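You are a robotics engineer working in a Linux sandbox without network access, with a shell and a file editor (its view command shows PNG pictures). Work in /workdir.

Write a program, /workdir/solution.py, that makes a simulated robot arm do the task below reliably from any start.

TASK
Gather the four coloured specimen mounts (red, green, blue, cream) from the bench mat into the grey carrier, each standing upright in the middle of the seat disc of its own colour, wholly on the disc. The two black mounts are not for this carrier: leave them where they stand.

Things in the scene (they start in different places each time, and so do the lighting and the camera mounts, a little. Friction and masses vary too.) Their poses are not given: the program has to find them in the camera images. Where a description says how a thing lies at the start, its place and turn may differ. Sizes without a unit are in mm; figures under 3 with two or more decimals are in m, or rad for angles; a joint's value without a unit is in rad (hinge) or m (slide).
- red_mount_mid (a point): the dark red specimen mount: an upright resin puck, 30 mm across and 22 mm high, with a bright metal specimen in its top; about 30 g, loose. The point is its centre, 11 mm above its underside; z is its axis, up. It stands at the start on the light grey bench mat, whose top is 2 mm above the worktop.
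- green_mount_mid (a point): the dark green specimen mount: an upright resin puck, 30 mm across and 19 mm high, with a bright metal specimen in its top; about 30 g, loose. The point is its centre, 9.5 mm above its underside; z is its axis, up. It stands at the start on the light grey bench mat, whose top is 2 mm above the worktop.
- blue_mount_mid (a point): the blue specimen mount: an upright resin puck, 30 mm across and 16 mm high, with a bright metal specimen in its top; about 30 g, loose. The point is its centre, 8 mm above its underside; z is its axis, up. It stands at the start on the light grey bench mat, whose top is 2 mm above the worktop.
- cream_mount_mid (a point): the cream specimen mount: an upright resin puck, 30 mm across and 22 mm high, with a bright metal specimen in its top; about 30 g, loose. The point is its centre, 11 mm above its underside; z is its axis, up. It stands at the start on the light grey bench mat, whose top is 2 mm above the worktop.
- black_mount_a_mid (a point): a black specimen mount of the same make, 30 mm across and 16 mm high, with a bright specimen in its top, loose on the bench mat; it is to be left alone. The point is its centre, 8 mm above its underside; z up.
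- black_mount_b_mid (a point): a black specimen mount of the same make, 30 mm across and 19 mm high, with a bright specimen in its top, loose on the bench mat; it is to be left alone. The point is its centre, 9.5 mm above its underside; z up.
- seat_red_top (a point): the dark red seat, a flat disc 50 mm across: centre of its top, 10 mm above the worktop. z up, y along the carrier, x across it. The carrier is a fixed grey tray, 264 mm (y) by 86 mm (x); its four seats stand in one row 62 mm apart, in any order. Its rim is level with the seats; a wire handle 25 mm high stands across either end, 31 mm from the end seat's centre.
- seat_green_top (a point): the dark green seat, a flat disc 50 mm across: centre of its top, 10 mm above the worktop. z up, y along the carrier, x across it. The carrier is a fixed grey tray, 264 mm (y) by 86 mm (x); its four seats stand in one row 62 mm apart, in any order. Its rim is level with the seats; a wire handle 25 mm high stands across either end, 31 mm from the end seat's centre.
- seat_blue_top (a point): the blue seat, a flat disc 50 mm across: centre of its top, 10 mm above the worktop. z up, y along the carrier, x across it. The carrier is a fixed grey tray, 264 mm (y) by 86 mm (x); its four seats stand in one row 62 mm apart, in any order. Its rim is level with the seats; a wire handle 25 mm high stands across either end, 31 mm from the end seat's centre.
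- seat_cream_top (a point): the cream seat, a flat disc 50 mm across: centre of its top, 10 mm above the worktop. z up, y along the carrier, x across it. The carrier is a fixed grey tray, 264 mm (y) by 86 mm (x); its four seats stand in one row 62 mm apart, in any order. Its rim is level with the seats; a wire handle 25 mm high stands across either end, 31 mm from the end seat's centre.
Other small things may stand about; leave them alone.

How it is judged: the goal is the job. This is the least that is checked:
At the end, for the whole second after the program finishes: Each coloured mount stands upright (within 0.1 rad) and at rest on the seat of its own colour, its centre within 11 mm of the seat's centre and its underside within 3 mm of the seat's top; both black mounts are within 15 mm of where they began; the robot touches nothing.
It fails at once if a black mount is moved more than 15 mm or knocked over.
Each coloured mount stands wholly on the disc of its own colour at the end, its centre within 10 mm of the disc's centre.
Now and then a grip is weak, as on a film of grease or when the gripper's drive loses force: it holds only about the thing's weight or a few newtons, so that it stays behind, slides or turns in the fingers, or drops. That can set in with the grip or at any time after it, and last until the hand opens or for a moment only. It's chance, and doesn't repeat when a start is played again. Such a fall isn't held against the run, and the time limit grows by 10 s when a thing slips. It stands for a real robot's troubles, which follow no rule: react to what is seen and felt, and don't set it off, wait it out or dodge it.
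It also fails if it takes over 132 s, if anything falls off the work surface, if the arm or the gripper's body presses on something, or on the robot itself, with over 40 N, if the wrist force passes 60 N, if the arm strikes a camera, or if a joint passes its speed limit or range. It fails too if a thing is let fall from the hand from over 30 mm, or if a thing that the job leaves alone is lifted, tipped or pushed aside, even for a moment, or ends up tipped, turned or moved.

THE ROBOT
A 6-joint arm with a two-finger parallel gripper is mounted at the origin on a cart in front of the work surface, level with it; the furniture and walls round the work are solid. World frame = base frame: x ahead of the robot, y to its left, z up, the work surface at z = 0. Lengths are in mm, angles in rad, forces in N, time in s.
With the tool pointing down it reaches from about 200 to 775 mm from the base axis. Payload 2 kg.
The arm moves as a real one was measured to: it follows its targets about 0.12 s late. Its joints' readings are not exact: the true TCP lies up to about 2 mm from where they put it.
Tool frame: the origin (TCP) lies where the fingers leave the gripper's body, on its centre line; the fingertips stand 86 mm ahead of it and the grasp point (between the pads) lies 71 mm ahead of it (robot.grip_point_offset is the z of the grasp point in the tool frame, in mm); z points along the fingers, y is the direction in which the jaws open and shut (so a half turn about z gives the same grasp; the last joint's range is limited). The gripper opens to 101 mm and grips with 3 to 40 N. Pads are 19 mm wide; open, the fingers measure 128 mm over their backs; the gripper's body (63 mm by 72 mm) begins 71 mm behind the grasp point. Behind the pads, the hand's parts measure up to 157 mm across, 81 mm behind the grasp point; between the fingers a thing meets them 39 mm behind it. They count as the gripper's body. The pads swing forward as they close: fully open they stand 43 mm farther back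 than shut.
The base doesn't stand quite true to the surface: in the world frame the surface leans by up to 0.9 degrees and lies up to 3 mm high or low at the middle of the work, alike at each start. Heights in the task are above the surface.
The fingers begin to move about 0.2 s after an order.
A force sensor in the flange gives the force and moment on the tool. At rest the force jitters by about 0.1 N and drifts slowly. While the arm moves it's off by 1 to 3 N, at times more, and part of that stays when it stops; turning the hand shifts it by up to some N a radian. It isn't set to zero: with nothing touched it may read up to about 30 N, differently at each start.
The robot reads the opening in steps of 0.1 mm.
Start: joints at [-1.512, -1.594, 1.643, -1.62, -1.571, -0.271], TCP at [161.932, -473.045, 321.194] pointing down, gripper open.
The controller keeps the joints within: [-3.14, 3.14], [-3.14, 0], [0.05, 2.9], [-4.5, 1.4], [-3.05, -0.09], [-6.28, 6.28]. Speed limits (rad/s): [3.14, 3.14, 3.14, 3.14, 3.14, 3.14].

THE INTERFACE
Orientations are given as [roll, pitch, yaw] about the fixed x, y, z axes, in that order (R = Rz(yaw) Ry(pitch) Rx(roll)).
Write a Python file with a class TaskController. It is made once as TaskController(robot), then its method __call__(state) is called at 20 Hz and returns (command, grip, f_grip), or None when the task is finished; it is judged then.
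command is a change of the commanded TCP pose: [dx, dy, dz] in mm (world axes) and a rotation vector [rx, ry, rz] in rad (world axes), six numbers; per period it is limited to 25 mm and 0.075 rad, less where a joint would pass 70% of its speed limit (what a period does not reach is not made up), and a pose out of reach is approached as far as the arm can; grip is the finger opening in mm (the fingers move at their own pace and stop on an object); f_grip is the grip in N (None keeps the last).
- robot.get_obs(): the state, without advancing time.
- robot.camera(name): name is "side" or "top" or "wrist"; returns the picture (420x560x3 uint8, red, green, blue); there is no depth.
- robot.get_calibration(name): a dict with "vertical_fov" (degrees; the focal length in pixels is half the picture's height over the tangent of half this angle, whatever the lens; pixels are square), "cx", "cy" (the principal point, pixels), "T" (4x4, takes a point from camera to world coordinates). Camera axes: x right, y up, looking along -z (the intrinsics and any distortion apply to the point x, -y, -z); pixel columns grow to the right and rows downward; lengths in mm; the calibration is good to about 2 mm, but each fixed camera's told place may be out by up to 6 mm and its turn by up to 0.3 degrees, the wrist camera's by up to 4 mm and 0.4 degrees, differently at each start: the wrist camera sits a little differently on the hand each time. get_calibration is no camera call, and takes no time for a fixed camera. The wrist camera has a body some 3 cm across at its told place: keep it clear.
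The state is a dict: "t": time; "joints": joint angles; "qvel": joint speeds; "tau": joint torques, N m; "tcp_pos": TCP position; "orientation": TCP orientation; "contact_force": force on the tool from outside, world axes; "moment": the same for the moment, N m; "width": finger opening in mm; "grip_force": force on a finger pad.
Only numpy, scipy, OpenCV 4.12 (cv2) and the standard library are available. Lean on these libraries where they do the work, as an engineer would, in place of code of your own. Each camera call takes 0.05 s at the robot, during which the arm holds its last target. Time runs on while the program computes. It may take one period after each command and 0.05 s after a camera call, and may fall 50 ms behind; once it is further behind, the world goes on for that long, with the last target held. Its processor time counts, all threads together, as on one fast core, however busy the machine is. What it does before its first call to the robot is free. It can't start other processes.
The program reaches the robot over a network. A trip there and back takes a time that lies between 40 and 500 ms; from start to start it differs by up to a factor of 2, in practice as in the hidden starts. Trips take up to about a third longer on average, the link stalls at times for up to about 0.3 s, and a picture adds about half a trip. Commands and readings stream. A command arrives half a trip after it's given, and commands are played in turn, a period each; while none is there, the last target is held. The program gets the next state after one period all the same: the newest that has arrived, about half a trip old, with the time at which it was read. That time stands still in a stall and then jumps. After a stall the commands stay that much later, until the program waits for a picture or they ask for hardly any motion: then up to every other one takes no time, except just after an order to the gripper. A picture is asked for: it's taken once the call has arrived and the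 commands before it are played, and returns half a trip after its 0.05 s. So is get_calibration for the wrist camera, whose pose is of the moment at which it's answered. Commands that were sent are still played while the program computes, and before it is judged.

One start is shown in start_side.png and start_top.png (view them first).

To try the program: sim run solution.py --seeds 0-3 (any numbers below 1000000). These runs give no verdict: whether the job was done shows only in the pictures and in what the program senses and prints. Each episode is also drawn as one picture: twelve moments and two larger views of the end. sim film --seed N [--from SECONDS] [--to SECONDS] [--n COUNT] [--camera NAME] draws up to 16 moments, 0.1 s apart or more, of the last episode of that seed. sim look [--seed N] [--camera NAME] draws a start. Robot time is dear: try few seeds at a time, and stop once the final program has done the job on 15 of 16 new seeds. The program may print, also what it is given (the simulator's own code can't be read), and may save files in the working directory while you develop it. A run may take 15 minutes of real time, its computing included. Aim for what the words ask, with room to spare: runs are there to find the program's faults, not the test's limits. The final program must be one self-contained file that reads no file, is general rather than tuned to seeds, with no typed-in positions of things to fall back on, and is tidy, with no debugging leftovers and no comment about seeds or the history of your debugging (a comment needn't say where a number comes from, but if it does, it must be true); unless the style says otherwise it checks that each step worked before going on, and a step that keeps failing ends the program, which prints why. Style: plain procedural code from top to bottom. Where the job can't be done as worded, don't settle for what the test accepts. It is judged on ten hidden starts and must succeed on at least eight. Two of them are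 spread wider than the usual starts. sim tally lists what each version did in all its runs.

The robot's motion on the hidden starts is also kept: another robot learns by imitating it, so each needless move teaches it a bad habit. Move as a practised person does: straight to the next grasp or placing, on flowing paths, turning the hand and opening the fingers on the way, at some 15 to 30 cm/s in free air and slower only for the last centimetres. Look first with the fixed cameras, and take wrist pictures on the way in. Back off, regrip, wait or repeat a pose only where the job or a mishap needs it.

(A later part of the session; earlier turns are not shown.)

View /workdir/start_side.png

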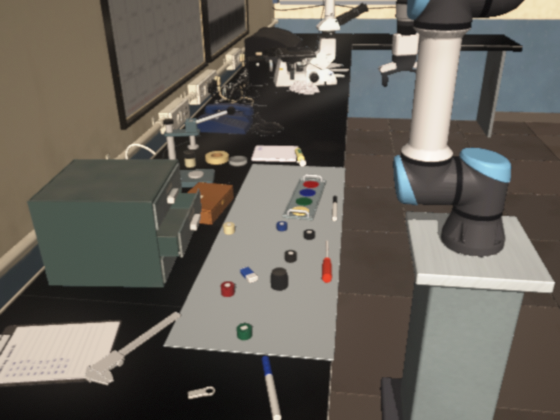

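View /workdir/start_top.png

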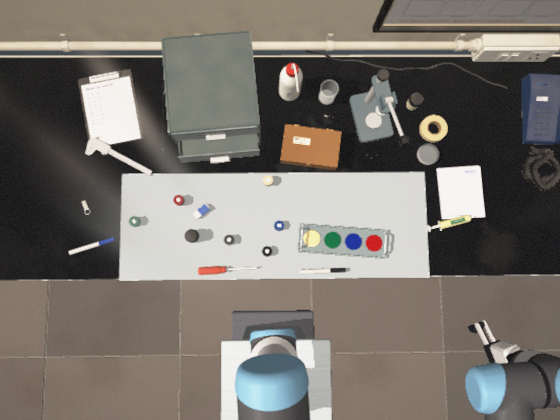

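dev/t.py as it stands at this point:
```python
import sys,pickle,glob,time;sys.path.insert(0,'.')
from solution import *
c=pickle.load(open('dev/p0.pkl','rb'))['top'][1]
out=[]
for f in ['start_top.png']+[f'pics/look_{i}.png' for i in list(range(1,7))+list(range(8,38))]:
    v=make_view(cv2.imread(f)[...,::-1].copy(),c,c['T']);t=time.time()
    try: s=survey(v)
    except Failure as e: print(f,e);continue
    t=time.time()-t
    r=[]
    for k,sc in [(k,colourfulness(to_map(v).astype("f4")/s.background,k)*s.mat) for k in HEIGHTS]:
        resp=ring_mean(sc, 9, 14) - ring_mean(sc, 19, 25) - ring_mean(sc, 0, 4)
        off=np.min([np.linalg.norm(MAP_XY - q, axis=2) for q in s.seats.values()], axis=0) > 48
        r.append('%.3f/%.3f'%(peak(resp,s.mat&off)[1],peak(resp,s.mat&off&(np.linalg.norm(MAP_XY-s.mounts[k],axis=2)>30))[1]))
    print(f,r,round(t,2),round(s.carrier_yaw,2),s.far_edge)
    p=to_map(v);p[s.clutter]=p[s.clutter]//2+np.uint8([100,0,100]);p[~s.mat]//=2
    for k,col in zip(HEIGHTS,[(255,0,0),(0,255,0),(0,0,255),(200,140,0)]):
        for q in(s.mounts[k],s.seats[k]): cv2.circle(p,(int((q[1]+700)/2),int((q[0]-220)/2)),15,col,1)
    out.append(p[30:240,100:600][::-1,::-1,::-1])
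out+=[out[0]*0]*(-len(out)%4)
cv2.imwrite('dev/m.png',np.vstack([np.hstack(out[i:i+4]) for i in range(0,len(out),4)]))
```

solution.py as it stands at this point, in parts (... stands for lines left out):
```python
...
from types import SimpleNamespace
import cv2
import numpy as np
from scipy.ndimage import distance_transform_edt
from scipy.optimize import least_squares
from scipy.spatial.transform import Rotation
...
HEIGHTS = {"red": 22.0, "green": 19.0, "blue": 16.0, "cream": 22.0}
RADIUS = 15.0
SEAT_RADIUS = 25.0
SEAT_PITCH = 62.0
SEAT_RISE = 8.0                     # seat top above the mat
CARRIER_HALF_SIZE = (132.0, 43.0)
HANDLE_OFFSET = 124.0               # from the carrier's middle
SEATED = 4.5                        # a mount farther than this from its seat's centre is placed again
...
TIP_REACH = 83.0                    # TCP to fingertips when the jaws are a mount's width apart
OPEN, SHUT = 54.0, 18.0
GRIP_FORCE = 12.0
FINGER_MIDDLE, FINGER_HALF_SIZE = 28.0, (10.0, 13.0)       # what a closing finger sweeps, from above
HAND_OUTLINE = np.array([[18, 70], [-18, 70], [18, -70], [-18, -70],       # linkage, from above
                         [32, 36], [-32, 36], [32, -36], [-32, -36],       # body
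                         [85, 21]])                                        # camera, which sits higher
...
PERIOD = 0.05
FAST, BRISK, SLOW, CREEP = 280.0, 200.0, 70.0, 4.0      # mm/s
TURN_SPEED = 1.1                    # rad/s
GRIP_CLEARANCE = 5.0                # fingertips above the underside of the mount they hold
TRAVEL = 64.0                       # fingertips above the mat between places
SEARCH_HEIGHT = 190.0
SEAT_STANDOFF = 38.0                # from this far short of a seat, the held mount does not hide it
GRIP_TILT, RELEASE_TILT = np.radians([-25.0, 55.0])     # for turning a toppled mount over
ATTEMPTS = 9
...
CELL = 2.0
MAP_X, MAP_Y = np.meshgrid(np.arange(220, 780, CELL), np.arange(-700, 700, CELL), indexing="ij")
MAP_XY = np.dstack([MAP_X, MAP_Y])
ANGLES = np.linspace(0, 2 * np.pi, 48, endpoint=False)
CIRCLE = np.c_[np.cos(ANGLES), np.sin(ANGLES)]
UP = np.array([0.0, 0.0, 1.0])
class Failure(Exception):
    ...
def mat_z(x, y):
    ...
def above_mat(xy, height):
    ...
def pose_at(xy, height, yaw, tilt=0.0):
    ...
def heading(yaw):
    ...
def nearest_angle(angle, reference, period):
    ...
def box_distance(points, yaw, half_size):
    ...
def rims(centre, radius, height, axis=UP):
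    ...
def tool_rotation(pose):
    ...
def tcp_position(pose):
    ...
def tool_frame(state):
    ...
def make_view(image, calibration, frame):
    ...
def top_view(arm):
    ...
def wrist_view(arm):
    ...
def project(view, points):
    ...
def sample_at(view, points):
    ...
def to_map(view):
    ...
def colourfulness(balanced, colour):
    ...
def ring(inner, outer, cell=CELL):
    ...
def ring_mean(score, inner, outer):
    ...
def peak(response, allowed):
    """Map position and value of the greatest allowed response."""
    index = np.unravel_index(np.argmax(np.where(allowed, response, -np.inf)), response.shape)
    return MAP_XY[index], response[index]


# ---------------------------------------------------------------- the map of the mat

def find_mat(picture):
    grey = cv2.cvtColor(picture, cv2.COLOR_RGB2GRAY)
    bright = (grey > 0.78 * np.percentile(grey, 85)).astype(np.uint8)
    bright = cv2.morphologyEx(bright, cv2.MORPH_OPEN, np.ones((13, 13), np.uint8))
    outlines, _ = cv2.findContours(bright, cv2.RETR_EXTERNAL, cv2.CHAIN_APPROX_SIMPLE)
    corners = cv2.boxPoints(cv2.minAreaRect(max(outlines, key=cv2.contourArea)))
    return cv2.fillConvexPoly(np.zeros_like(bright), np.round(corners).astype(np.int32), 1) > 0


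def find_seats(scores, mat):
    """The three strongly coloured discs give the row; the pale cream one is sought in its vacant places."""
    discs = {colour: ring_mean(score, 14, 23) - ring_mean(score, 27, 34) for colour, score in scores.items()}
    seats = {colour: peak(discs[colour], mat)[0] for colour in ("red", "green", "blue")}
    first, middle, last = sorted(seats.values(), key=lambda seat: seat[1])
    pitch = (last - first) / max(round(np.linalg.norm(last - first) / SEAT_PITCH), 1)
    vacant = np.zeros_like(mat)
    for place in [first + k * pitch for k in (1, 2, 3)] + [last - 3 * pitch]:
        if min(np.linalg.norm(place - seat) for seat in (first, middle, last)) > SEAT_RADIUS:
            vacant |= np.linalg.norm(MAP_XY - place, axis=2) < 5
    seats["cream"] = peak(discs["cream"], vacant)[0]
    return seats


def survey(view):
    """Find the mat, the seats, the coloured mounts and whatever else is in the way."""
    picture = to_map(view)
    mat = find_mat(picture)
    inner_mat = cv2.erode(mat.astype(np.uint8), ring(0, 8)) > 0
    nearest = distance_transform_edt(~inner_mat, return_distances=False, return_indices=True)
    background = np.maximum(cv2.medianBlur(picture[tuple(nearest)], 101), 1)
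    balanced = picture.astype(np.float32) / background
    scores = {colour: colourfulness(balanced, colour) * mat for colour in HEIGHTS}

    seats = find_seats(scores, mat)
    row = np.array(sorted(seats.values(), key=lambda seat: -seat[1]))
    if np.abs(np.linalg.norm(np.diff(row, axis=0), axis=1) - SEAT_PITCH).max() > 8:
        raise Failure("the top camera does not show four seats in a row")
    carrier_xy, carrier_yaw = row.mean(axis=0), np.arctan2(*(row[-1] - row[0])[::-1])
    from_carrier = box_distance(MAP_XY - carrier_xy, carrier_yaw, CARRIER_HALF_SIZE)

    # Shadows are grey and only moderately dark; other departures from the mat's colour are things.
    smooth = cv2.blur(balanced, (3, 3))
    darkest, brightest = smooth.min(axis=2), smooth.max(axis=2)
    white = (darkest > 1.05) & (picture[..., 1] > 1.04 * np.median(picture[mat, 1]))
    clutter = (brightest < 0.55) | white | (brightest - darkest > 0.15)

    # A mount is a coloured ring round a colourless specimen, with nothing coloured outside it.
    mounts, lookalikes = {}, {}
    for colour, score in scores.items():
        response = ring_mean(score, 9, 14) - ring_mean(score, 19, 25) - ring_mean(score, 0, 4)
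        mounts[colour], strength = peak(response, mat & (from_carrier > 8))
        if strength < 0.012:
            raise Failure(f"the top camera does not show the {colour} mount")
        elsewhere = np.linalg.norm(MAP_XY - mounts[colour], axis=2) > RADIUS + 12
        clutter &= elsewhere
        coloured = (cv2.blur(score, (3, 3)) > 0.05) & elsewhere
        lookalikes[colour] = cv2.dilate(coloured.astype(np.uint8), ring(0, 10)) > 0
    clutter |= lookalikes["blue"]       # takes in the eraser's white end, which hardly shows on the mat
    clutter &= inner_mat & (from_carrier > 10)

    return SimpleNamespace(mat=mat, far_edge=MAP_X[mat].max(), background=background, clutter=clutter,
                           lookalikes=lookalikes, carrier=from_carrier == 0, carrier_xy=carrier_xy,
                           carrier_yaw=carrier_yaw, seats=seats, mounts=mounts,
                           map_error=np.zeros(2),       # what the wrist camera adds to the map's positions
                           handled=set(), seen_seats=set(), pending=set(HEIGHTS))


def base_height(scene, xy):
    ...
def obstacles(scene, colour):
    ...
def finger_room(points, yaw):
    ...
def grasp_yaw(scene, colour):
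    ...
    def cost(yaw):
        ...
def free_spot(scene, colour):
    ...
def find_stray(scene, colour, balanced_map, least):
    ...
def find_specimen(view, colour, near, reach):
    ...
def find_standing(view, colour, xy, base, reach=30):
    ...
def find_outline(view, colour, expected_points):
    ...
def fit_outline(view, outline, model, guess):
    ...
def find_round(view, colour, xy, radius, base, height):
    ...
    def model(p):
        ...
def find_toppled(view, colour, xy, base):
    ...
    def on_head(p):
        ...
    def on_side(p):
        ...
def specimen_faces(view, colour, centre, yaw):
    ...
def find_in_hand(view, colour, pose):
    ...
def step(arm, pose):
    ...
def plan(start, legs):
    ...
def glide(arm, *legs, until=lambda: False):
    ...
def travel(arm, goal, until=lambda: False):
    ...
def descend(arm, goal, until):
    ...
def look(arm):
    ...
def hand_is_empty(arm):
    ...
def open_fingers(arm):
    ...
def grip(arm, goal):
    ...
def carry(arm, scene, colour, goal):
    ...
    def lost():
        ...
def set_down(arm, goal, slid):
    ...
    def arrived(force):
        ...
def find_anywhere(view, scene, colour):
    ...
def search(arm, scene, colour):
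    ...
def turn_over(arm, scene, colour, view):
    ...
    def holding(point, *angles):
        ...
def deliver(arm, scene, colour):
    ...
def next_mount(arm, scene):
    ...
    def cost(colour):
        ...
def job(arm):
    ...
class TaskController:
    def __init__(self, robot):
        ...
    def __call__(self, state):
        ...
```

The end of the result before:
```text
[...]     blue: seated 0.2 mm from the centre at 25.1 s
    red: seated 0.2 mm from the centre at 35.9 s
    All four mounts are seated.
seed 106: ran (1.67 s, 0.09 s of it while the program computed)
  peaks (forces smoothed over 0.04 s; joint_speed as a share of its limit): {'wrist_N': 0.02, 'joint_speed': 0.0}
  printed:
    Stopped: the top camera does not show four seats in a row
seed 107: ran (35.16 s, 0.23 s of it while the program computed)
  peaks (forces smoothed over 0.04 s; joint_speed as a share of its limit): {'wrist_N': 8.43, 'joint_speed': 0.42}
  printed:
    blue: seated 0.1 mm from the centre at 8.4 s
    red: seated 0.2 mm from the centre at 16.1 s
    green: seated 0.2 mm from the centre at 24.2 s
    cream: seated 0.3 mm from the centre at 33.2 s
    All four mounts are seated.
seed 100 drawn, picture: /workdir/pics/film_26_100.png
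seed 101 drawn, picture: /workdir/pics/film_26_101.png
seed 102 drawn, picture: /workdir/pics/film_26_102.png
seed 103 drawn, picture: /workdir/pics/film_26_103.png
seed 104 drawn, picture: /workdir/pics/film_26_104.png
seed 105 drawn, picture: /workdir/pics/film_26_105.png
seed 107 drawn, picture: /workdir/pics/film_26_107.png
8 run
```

```bash
cd /workdir; sim look --seed 106 --camera top; cat > dev/u.py <<'E'
import sys,pickle,glob,os;sys.path.insert(0,'.')
from solution import *
c=pickle.load(open('dev/p0.pkl','rb'))['top'][1]
f=max(glob.glob('pics/look_*'),key=os.path.getmtime)
v=make_view(cv2.imread(f)[...,::-1].copy(),c,c['T']);p=to_map(v);m=find_mat(p);q=p.copy();q[~m]//=2
cv2.imwrite('dev/m.png',cv2.resize(np.vstack([p[::-1,::-1,::-1],q[::-1,::-1,::-1]]),None,fx=2,fy=2))
try: print(survey(v).seats)
except Failure as e: print(e)
E
python3 dev/u.py
```

View /workdir/dev/m.png

```text
picture: /workdir/pics/look_38.png
the top camera does not show four seats in a row
```

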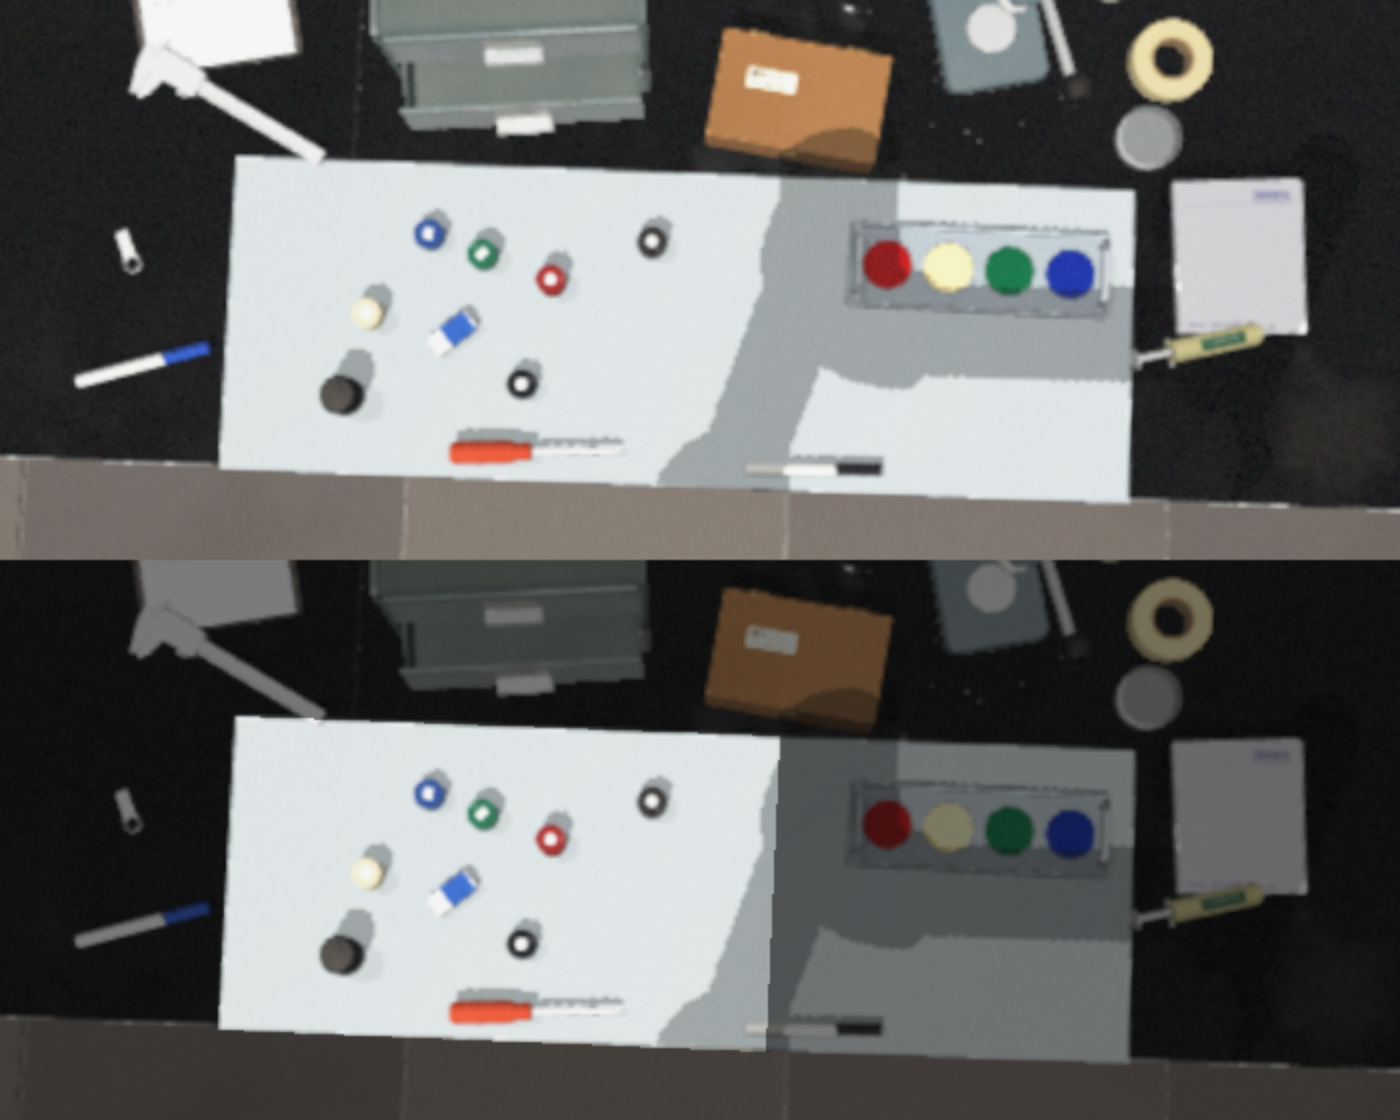

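```bash
cd /workdir; python3 - <<'E'
s=open('solution.py').read()
a=s.index("def find_mat(");b=s.index("def find_seats(")
s=s[:a]+'''def largest_patch(mask):
    """Outline of the largest part of the mask, once thin parts are taken away."""
    mask = cv2.morphologyEx(mask.astype(np.uint8), cv2.MORPH_OPEN, np.ones((13, 13), np.uint8))
    outlines, _ = cv2.findContours(mask, cv2.RETR_EXTERNAL, cv2.CHAIN_APPROX_SIMPLE)
    if not outlines:
        raise Failure("the top camera does not show the mat")
    return max(outlines, key=cv2.contourArea)


def find_mat(picture):
    """Even in shadow the mat stands out from the black worktop, but from the floor only where it is lit."""
    brightness = picture.max(axis=2)
    lit = np.percentile(brightness, 85)
    near_row = largest_patch(brightness > 0.8 * lit)[:, 0, 1].min()
    grey = (brightness > 0.42 * lit) & (np.ptp(picture, axis=2) < 0.25 * brightness)
    margin = 10
    grey[:near_row + margin] = False
    corners = np.round(cv2.boxPoints(cv2.minAreaRect(largest_patch(grey)))).astype(np.int32)
    mat = cv2.fillConvexPoly(np.zeros_like(brightness), corners, 1) > 0
    return mat | np.roll(mat, -margin, axis=0)


'''+s[b:]
def rep(a,b):
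    global s
    assert s.count(a)==1,a
    s=s.replace(a,b)
rep('''    clutter |= lookalikes["blue"]       # takes in the eraser's white end, which hardly shows on the mat
''','''    # The eraser's white ends hardly show on the mat, so its blue sleeve gets a margin.
    clutter |= cv2.dilate((clutter & (scores["blue"] > 0.2)).astype(np.uint8), ring(0, 12)) > 0
''')
open('solution.py','w').write(s)
E
for s in $(seq 200 282); do sim look --seed $s --camera top; done | tail -1
cat > dev/t.py <<'E'
import sys,pickle,glob,time;sys.path.insert(0,'.')
from solution import *
c=pickle.load(open('dev/p0.pkl','rb'))['top'][1]
out=[];st=[]
for i in list(range(38,122))+list(range(1,7))+list(range(8,38)):
    v=make_view(cv2.imread(f'pics/look_{i}.png')[...,::-1].copy(),c,c['T'])
    try: s=survey(v)
    except Failure as e: print(i,e);continue
    r=[]
    for k in HEIGHTS:
        sc=colourfulness(to_map(v).astype("f4")/s.background,k)*s.mat
        resp=ring_mean(sc, 9, 14) - ring_mean(sc, 19, 25) - ring_mean(sc, 0, 4)
        off=s.mat&(box_distance(MAP_XY-s.carrier_xy,s.carrier_yaw,CARRIER_HALF_SIZE)>8)
        a,b=peak(resp,off)[1],peak(resp,off&(np.linalg.norm(MAP_XY-s.mounts[k],axis=2)>30))[1]
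        room=finger_room(obstacles(s,k),grasp_yaw(s,k))
        if a<2.5*b or a<.04 or room<12: print(i,k,a,b,room)
    st.append(s.mat.sum()*4/1e3)
    if abs(st[-1]-295)>15: print(i,'area',st[-1])
    p=to_map(v);p[s.clutter]=p[s.clutter]//2+np.uint8([100,0,100]);p[~s.mat]//=2
    for k,col in zip(HEIGHTS,[(255,0,0),(0,255,0),(0,0,255),(200,140,0)]):
        for q in(s.mounts[k],s.seats[k]): cv2.circle(p,(int((q[1]+700)/2),int((q[0]-220)/2)),15,col,2)
    p=p[30:230,100:600][::-1,::-1,::-1].copy();cv2.putText(p,str(i),(0,14),0,.5,(0,255,255));out.append(cv2.resize(p,(330,132),interpolation=cv2.INTER_AREA))
print(min(st),max(st))
out=out[:84]
cv2.imwrite('dev/m.png',np.vstack([np.hstack(out[i:i+6]) for i in range(0,len(out),6)]))
E
python3 dev/t.py
```

View /workdir/dev/m.png

```text
picture: /workdir/pics/look_121.png
39 area 322.84
40 cream 0.07112315 0.03162254 21.19023681480808
40 area 311.476
44 cream 0.10551436 0.057427093 38.37479756392877
45 cream 0.093998775 0.06873249 50.369597108775146
46 cream 0.10462904 0.08085915 20.945377061377403
47 cream 0.10604391 0.08063318 23.620146968557172
49 cream 0.10236593 0.04850459 22.374297614877314
51 red 0.33266875 0.050406557 7.546295556147463
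51 cream 0.09944171 0.047718585 34.21495355405852
52 cream 0.102747016 0.045293465 59.50069626089916
52 area 311.22
54 cream 0.10782098 0.04796244 18.835183464135714
54 area 320.6
55 cream 0.09422241 0.07269235 15.652475842498525
55 area 319.616
56 cream 0.105312034 0.10076289 0.0
56 area 348.992
57 red 0.4640211 0.03959553 5.605135921134759
61 cream 0.10066 0.04567563 inf
64 cream 0.10922219 0.058849107 38.041220899328806
66 cream 0.097406685 0.06450235 21.020147913936096
67 cream 0.10129094 0.044294123 46.185932331583146
67 area 321.024
68 cream 0.11474304 0.0593425 20.366588706190598
71 area 310.632
73 red 0.47833833 0.04852676 6.167899519240674
73 green 0.17278296 0.0069236755 0.0
74 area 326.496
76 area 323.84
77 area 313.956
78 area 313.528
82 cream 0.054126553 0.048964296 46.3344351108137
83 red 0.5093533 0.061660133 9.812059680545447
85 cream 0.08529532 0.03510161 20.737364848643786
85 area 311.904
86 cream 0.100312784 0.044219486 20.643670517853803
88 cream 0.08625236 0.05399123 30.366123256747343
90 cream 0.10398158 0.051769752 20.513455420324817
91 cream 0.08917713 0.070268065 20.692333309891556
91 area 315.792
92 area 315.792
94 cream 0.085136645 0.06239055 20.0
95 green 0.16967873 0.07086557 22.82898029219271
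95 cream 0.10928822 0.07355796 61.18683300845205
96 area 479.16
99 cream 0.0892134 0.047401115 32.952230648093916
99 area 325.384
100 cream 0.07092362 0.053546444 22.620957622818217
100 area 322.14
101 green 0.12529726 0.07124025 20.125083176417455
101 cream 0.06483235 0.033406965 30.780069203903672
102 area 319.616
103 cream 0.069744065 0.031756405 47.89572753038162
103 area 330.3
104 green 0.15293433 0.06289934 10.5707447110957
104 cream 0.07380858 0.04730647 23.476639371444087
106 green 0.17029439 0.07542042 81.87275937000632
106 cream 0.11089478 0.08825936 20.849845827447766
107 area 318.208
108 area 318.5
109 area 315.288
111 cream 0.09548604 0.07931513 21.76316796284983
112 area 332.64
113 area 448.552
115 area 312.092
116 cream 0.10820482 0.023256471 10.552571908136535
116 area 311.4
119 red 0.47247067 0.06100542 6.905047915543806
119 area 332.64
120 area 318.208
121 cream 0.08415572 0.076419905 19.737167209953
121 area 311.22
1 cream 0.118796095 0.048461307 inf
3 cream 0.08861095 0.04456598 50.19359032308273
6 area 315.144
9 area 321.3
10 cream 0.07560783 0.06344355 34.89024414299336
10 area 325.68
13 area 310.284
14 cream 0.10364909 0.061690085 21.126270430460355
16 cream 0.10229325 0.052715838 34.94424969565061
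19 area 321.824
21 blue 0.28044587 0.045668647 9.360125916952093
21 area 323.632
22 cream 0.067777306 0.056869596 inf
22 area 312.588
23 area 317.1
24 cream 0.07888777 0.06878723 53.74926697078231
25 cream 0.10159144 0.0407814 56.10957909074678
25 area 312.504
28 cream 0.08138117 0.032639176 27.43512038921429
28 area 312.092
29 cream 0.12296483 0.08713161 22.517289227438706
30 cream 0.06393731 0.051267877 25.75759125232258
31 cream 0.0815724 0.07732312 0.0
33 cream 0.100513324 0.043587077 20.8620843819099
33 area 314.86
35 cream 0.093612686 0.06755992 31.93533483462732
35 area 313.64
36 cream 0.11235145 0.088114075 10.594938426948195
36 area 313.956
37 cream 0.09741608 0.047763467 20.30224148862289
283.656 479.16
```

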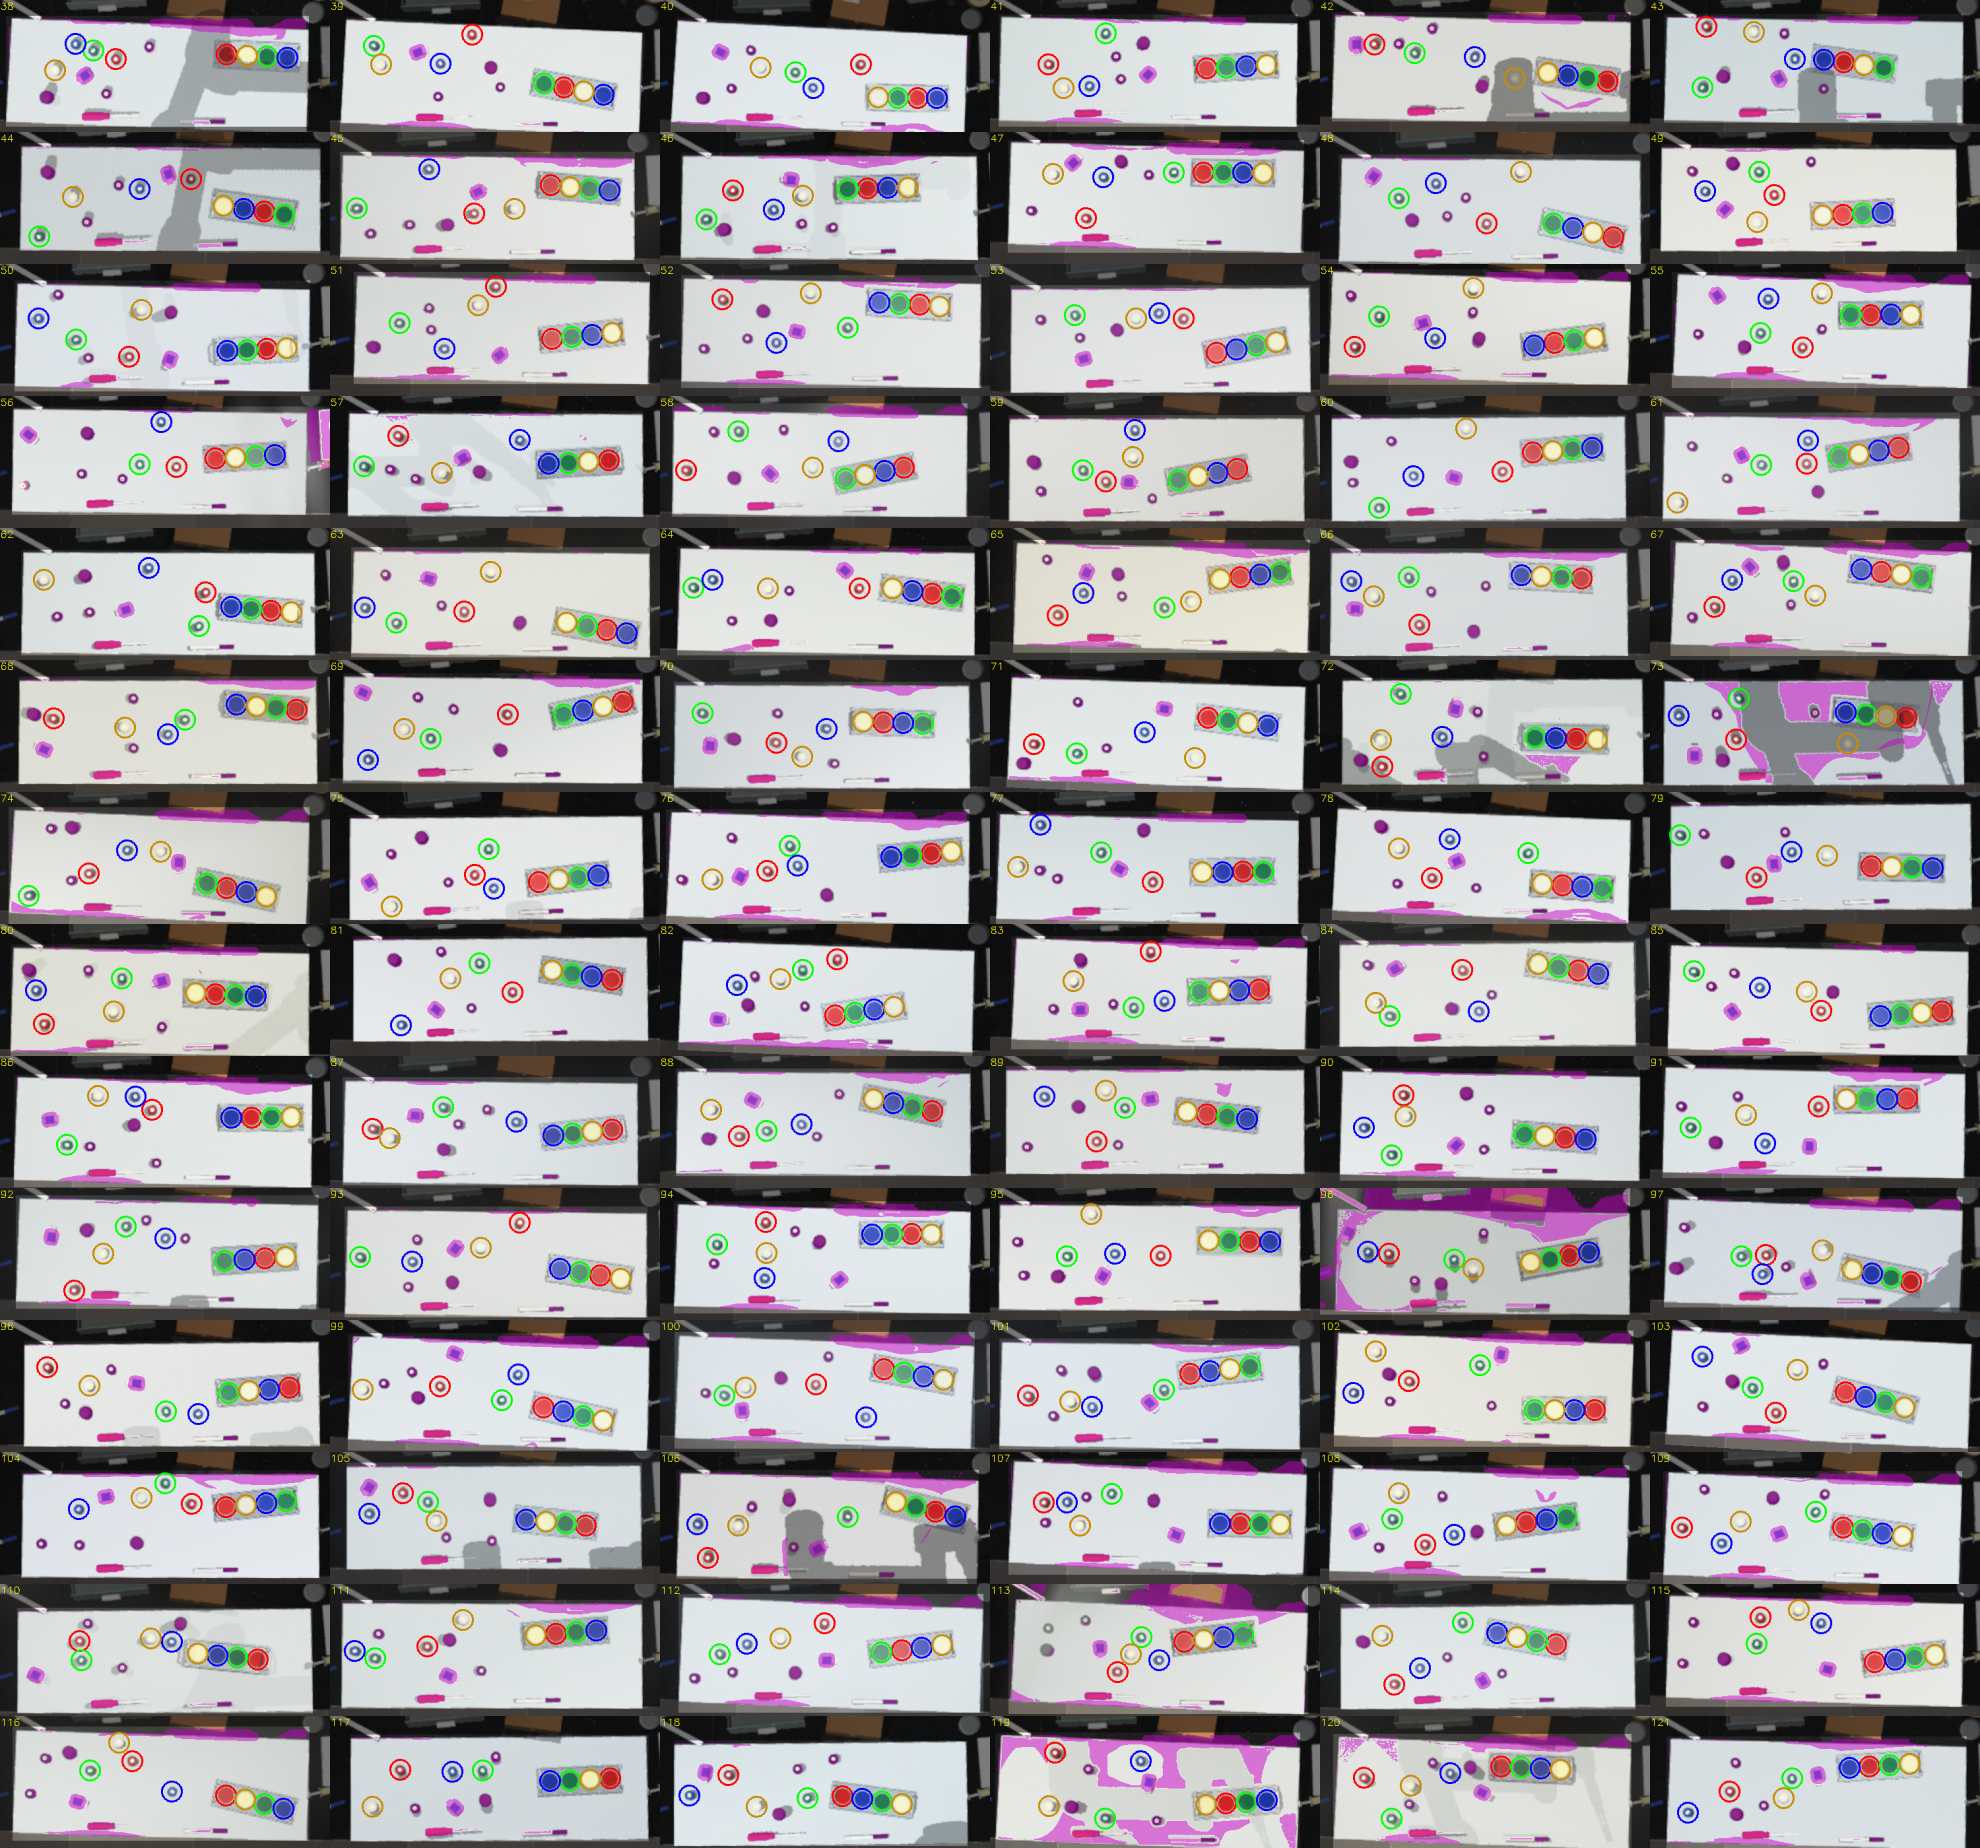

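```bash
cd /workdir; python3 - <<'E'
s=open('solution.py').read()
a=s.index("def largest_patch(");b=s.index("def find_seats(")
s=s[:a]+'''def find_mat(picture):
    """The mat by its four long edges, which remain steps in brightness under shadow and glare."""
    shade = cv2.GaussianBlur(np.log(picture.min(axis=2).astype(np.float32) + 10), (0, 0), 1)
    rows, columns = shade.shape
    candidates = []
    for degrees in np.arange(-3, 3.1, 0.5):
        turn = cv2.getRotationMatrix2D((columns / 2, rows / 2), degrees, 1)
        turned = cv2.warpAffine(shade, turn, (columns, rows), borderMode=cv2.BORDER_REPLICATE)
        rise_x, rise_y = np.gradient(turned)
        candidates.append((-rise_x.mean(axis=1).min(), turn, rise_x, rise_y))
    _, turn, rise_x, rise_y = max(candidates, key=lambda candidate: candidate[0])
    # The steps are capped, so that an edge's length counts for more than its contrast.
    far = np.argmin(np.clip(rise_x, -0.4, 0.4).sum(axis=1))
    if far < 60:
        raise Failure("the top camera does not show the mat")
    sides = np.clip(rise_y[max(far - 140, 0):far], -0.12, 0.12).sum(axis=0)
    sides = np.convolve(sides, np.ones(5), "same")
    right, left = np.argmax(sides), np.argmin(sides)
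    near = np.argmax(rise_x[:far - 50, right:left].sum(axis=1))
    mat = np.zeros(shade.shape, np.uint8)
    mat[near:far, right:left] = 1
    return cv2.warpAffine(mat, turn, (columns, rows), flags=cv2.WARP_INVERSE_MAP) > 0


def find_clutter(picture, scores, mounts):
    """Where things other than the coloured mounts are: small patches that are dark, bright or coloured."""
    grey = cv2.blur(picture.mean(axis=2, dtype=np.float32), (2, 2)) + 1
    darkness = grey / cv2.morphologyEx(grey, cv2.MORPH_CLOSE, np.ones((29, 29), np.uint8))
    from_mounts = np.min([np.linalg.norm(MAP_XY - xy, axis=2) for xy in mounts.values()], axis=0)
    # A thing is darker than its shadow, but under glare a black thing is as pale as a shadow.
    darkest_near = cv2.erode(darkness, np.ones((31, 31), np.uint8))
    dark = (darkness < np.minimum(darkest_near + 0.25, 0.8)) & (from_mounts > 42) | (darkness < 0.42)
    opened = cv2.morphologyEx(grey, cv2.MORPH_OPEN, np.ones((11, 11), np.uint8))
    bright = (grey > 1.05 * opened) & (grey > np.percentile(grey, 90))
    coloured = np.max(list(scores.values()), axis=0) > 0.2
    clutter = (dark | bright | coloured) & (from_mounts > RADIUS + 12)
    # The eraser's white ends hardly show on the mat, so its blue sleeve gets a margin.
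    return clutter | (cv2.dilate((clutter & (scores["blue"] > 0.2)).astype(np.uint8), ring(0, 12)) > 0)


'''+s[b:]
a=s.index("    # Shadows are grey");b=s.index("    # A mount is a coloured ring")
s=s[:a]+s[b:]
a=s.index("    # The eraser's white ends hardly show on the mat, so its blue sleeve gets a margin.\n    clutter |=");b=s.index("\n    return SimpleNamespace(mat=")
s=s[:a]+'''    on_mat = np.where(inner_mat[..., None], picture, background)
    clutter = find_clutter(on_mat, scores, mounts) & inner_mat & (from_carrier > 10)
'''+s[b:]
s=s.replace("        clutter &= elsewhere\n","")
s=s.replace("colourfulness(balanced, colour) * mat for","colourfulness(balanced, colour) * inner_mat for").replace("ring(0, 8)) > 0\n    nearest","ring(0, 6)) > 0\n    nearest")
open('solution.py','w').write(s)
E
sed -i 's/\*s.mat$/*(cv2.erode(s.mat.astype("u1"),ring(0,6))>0)/' dev/t.py; python3 dev/t.py
```

View /workdir/dev/m.png

```text
40 area 272.9
42 cream 0.10043474 0.019142918 0.7311102096798834
43 blue 0.3131888 0.054388557 11.174751080046626
45 area 275.272
46 area 279.552
47 area 275.9
49 area 279.552
50 area 275.892
51 area 275.9
55 area 278.324
56 area 275.9
57 area 278.928
58 area 276.516
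59 area 276.52
60 area 275.904
62 area 273.504
64 area 278.368
65 area 275.9
70 area 276.52
71 area 276.516
73 red 0.47833833 0.048961245 11.238570395806732
75 area 274.124
78 area 278.292
81 area 276.516
82 area 275.28
83 area 273.524
84 area 277.136
87 area 274.124
88 area 274.116
94 area 276.508
96 area 275.272
97 area 279.556
98 area 278.932
100 area 279.548
105 area 277.14
107 area 276.516
109 area 278.924
110 blue 0.24354339 0.04738336 6.193556416141646
110 area 276.52
113 area 275.932
114 area 275.904
115 area 279.552
116 area 275.904
118 area 275.9
120 area 275.892
2 area 277.136
5 area 275.9
6 area 278.932
8 area 273.5
10 area 275.28
14 area 276.512
16 area 275.896
17 area 274.12
18 green 0.15665303 0.01405314 8.013169029975632
19 area 275.904
20 area 275.872
21 red 0.47033864 0.03981621 5.347337791876617
21 area 276.528
23 area 276.516
24 area 278.92
25 area 275.276
28 area 276.528
29 area 276.508
35 area 279.54
272.9 290.016
```

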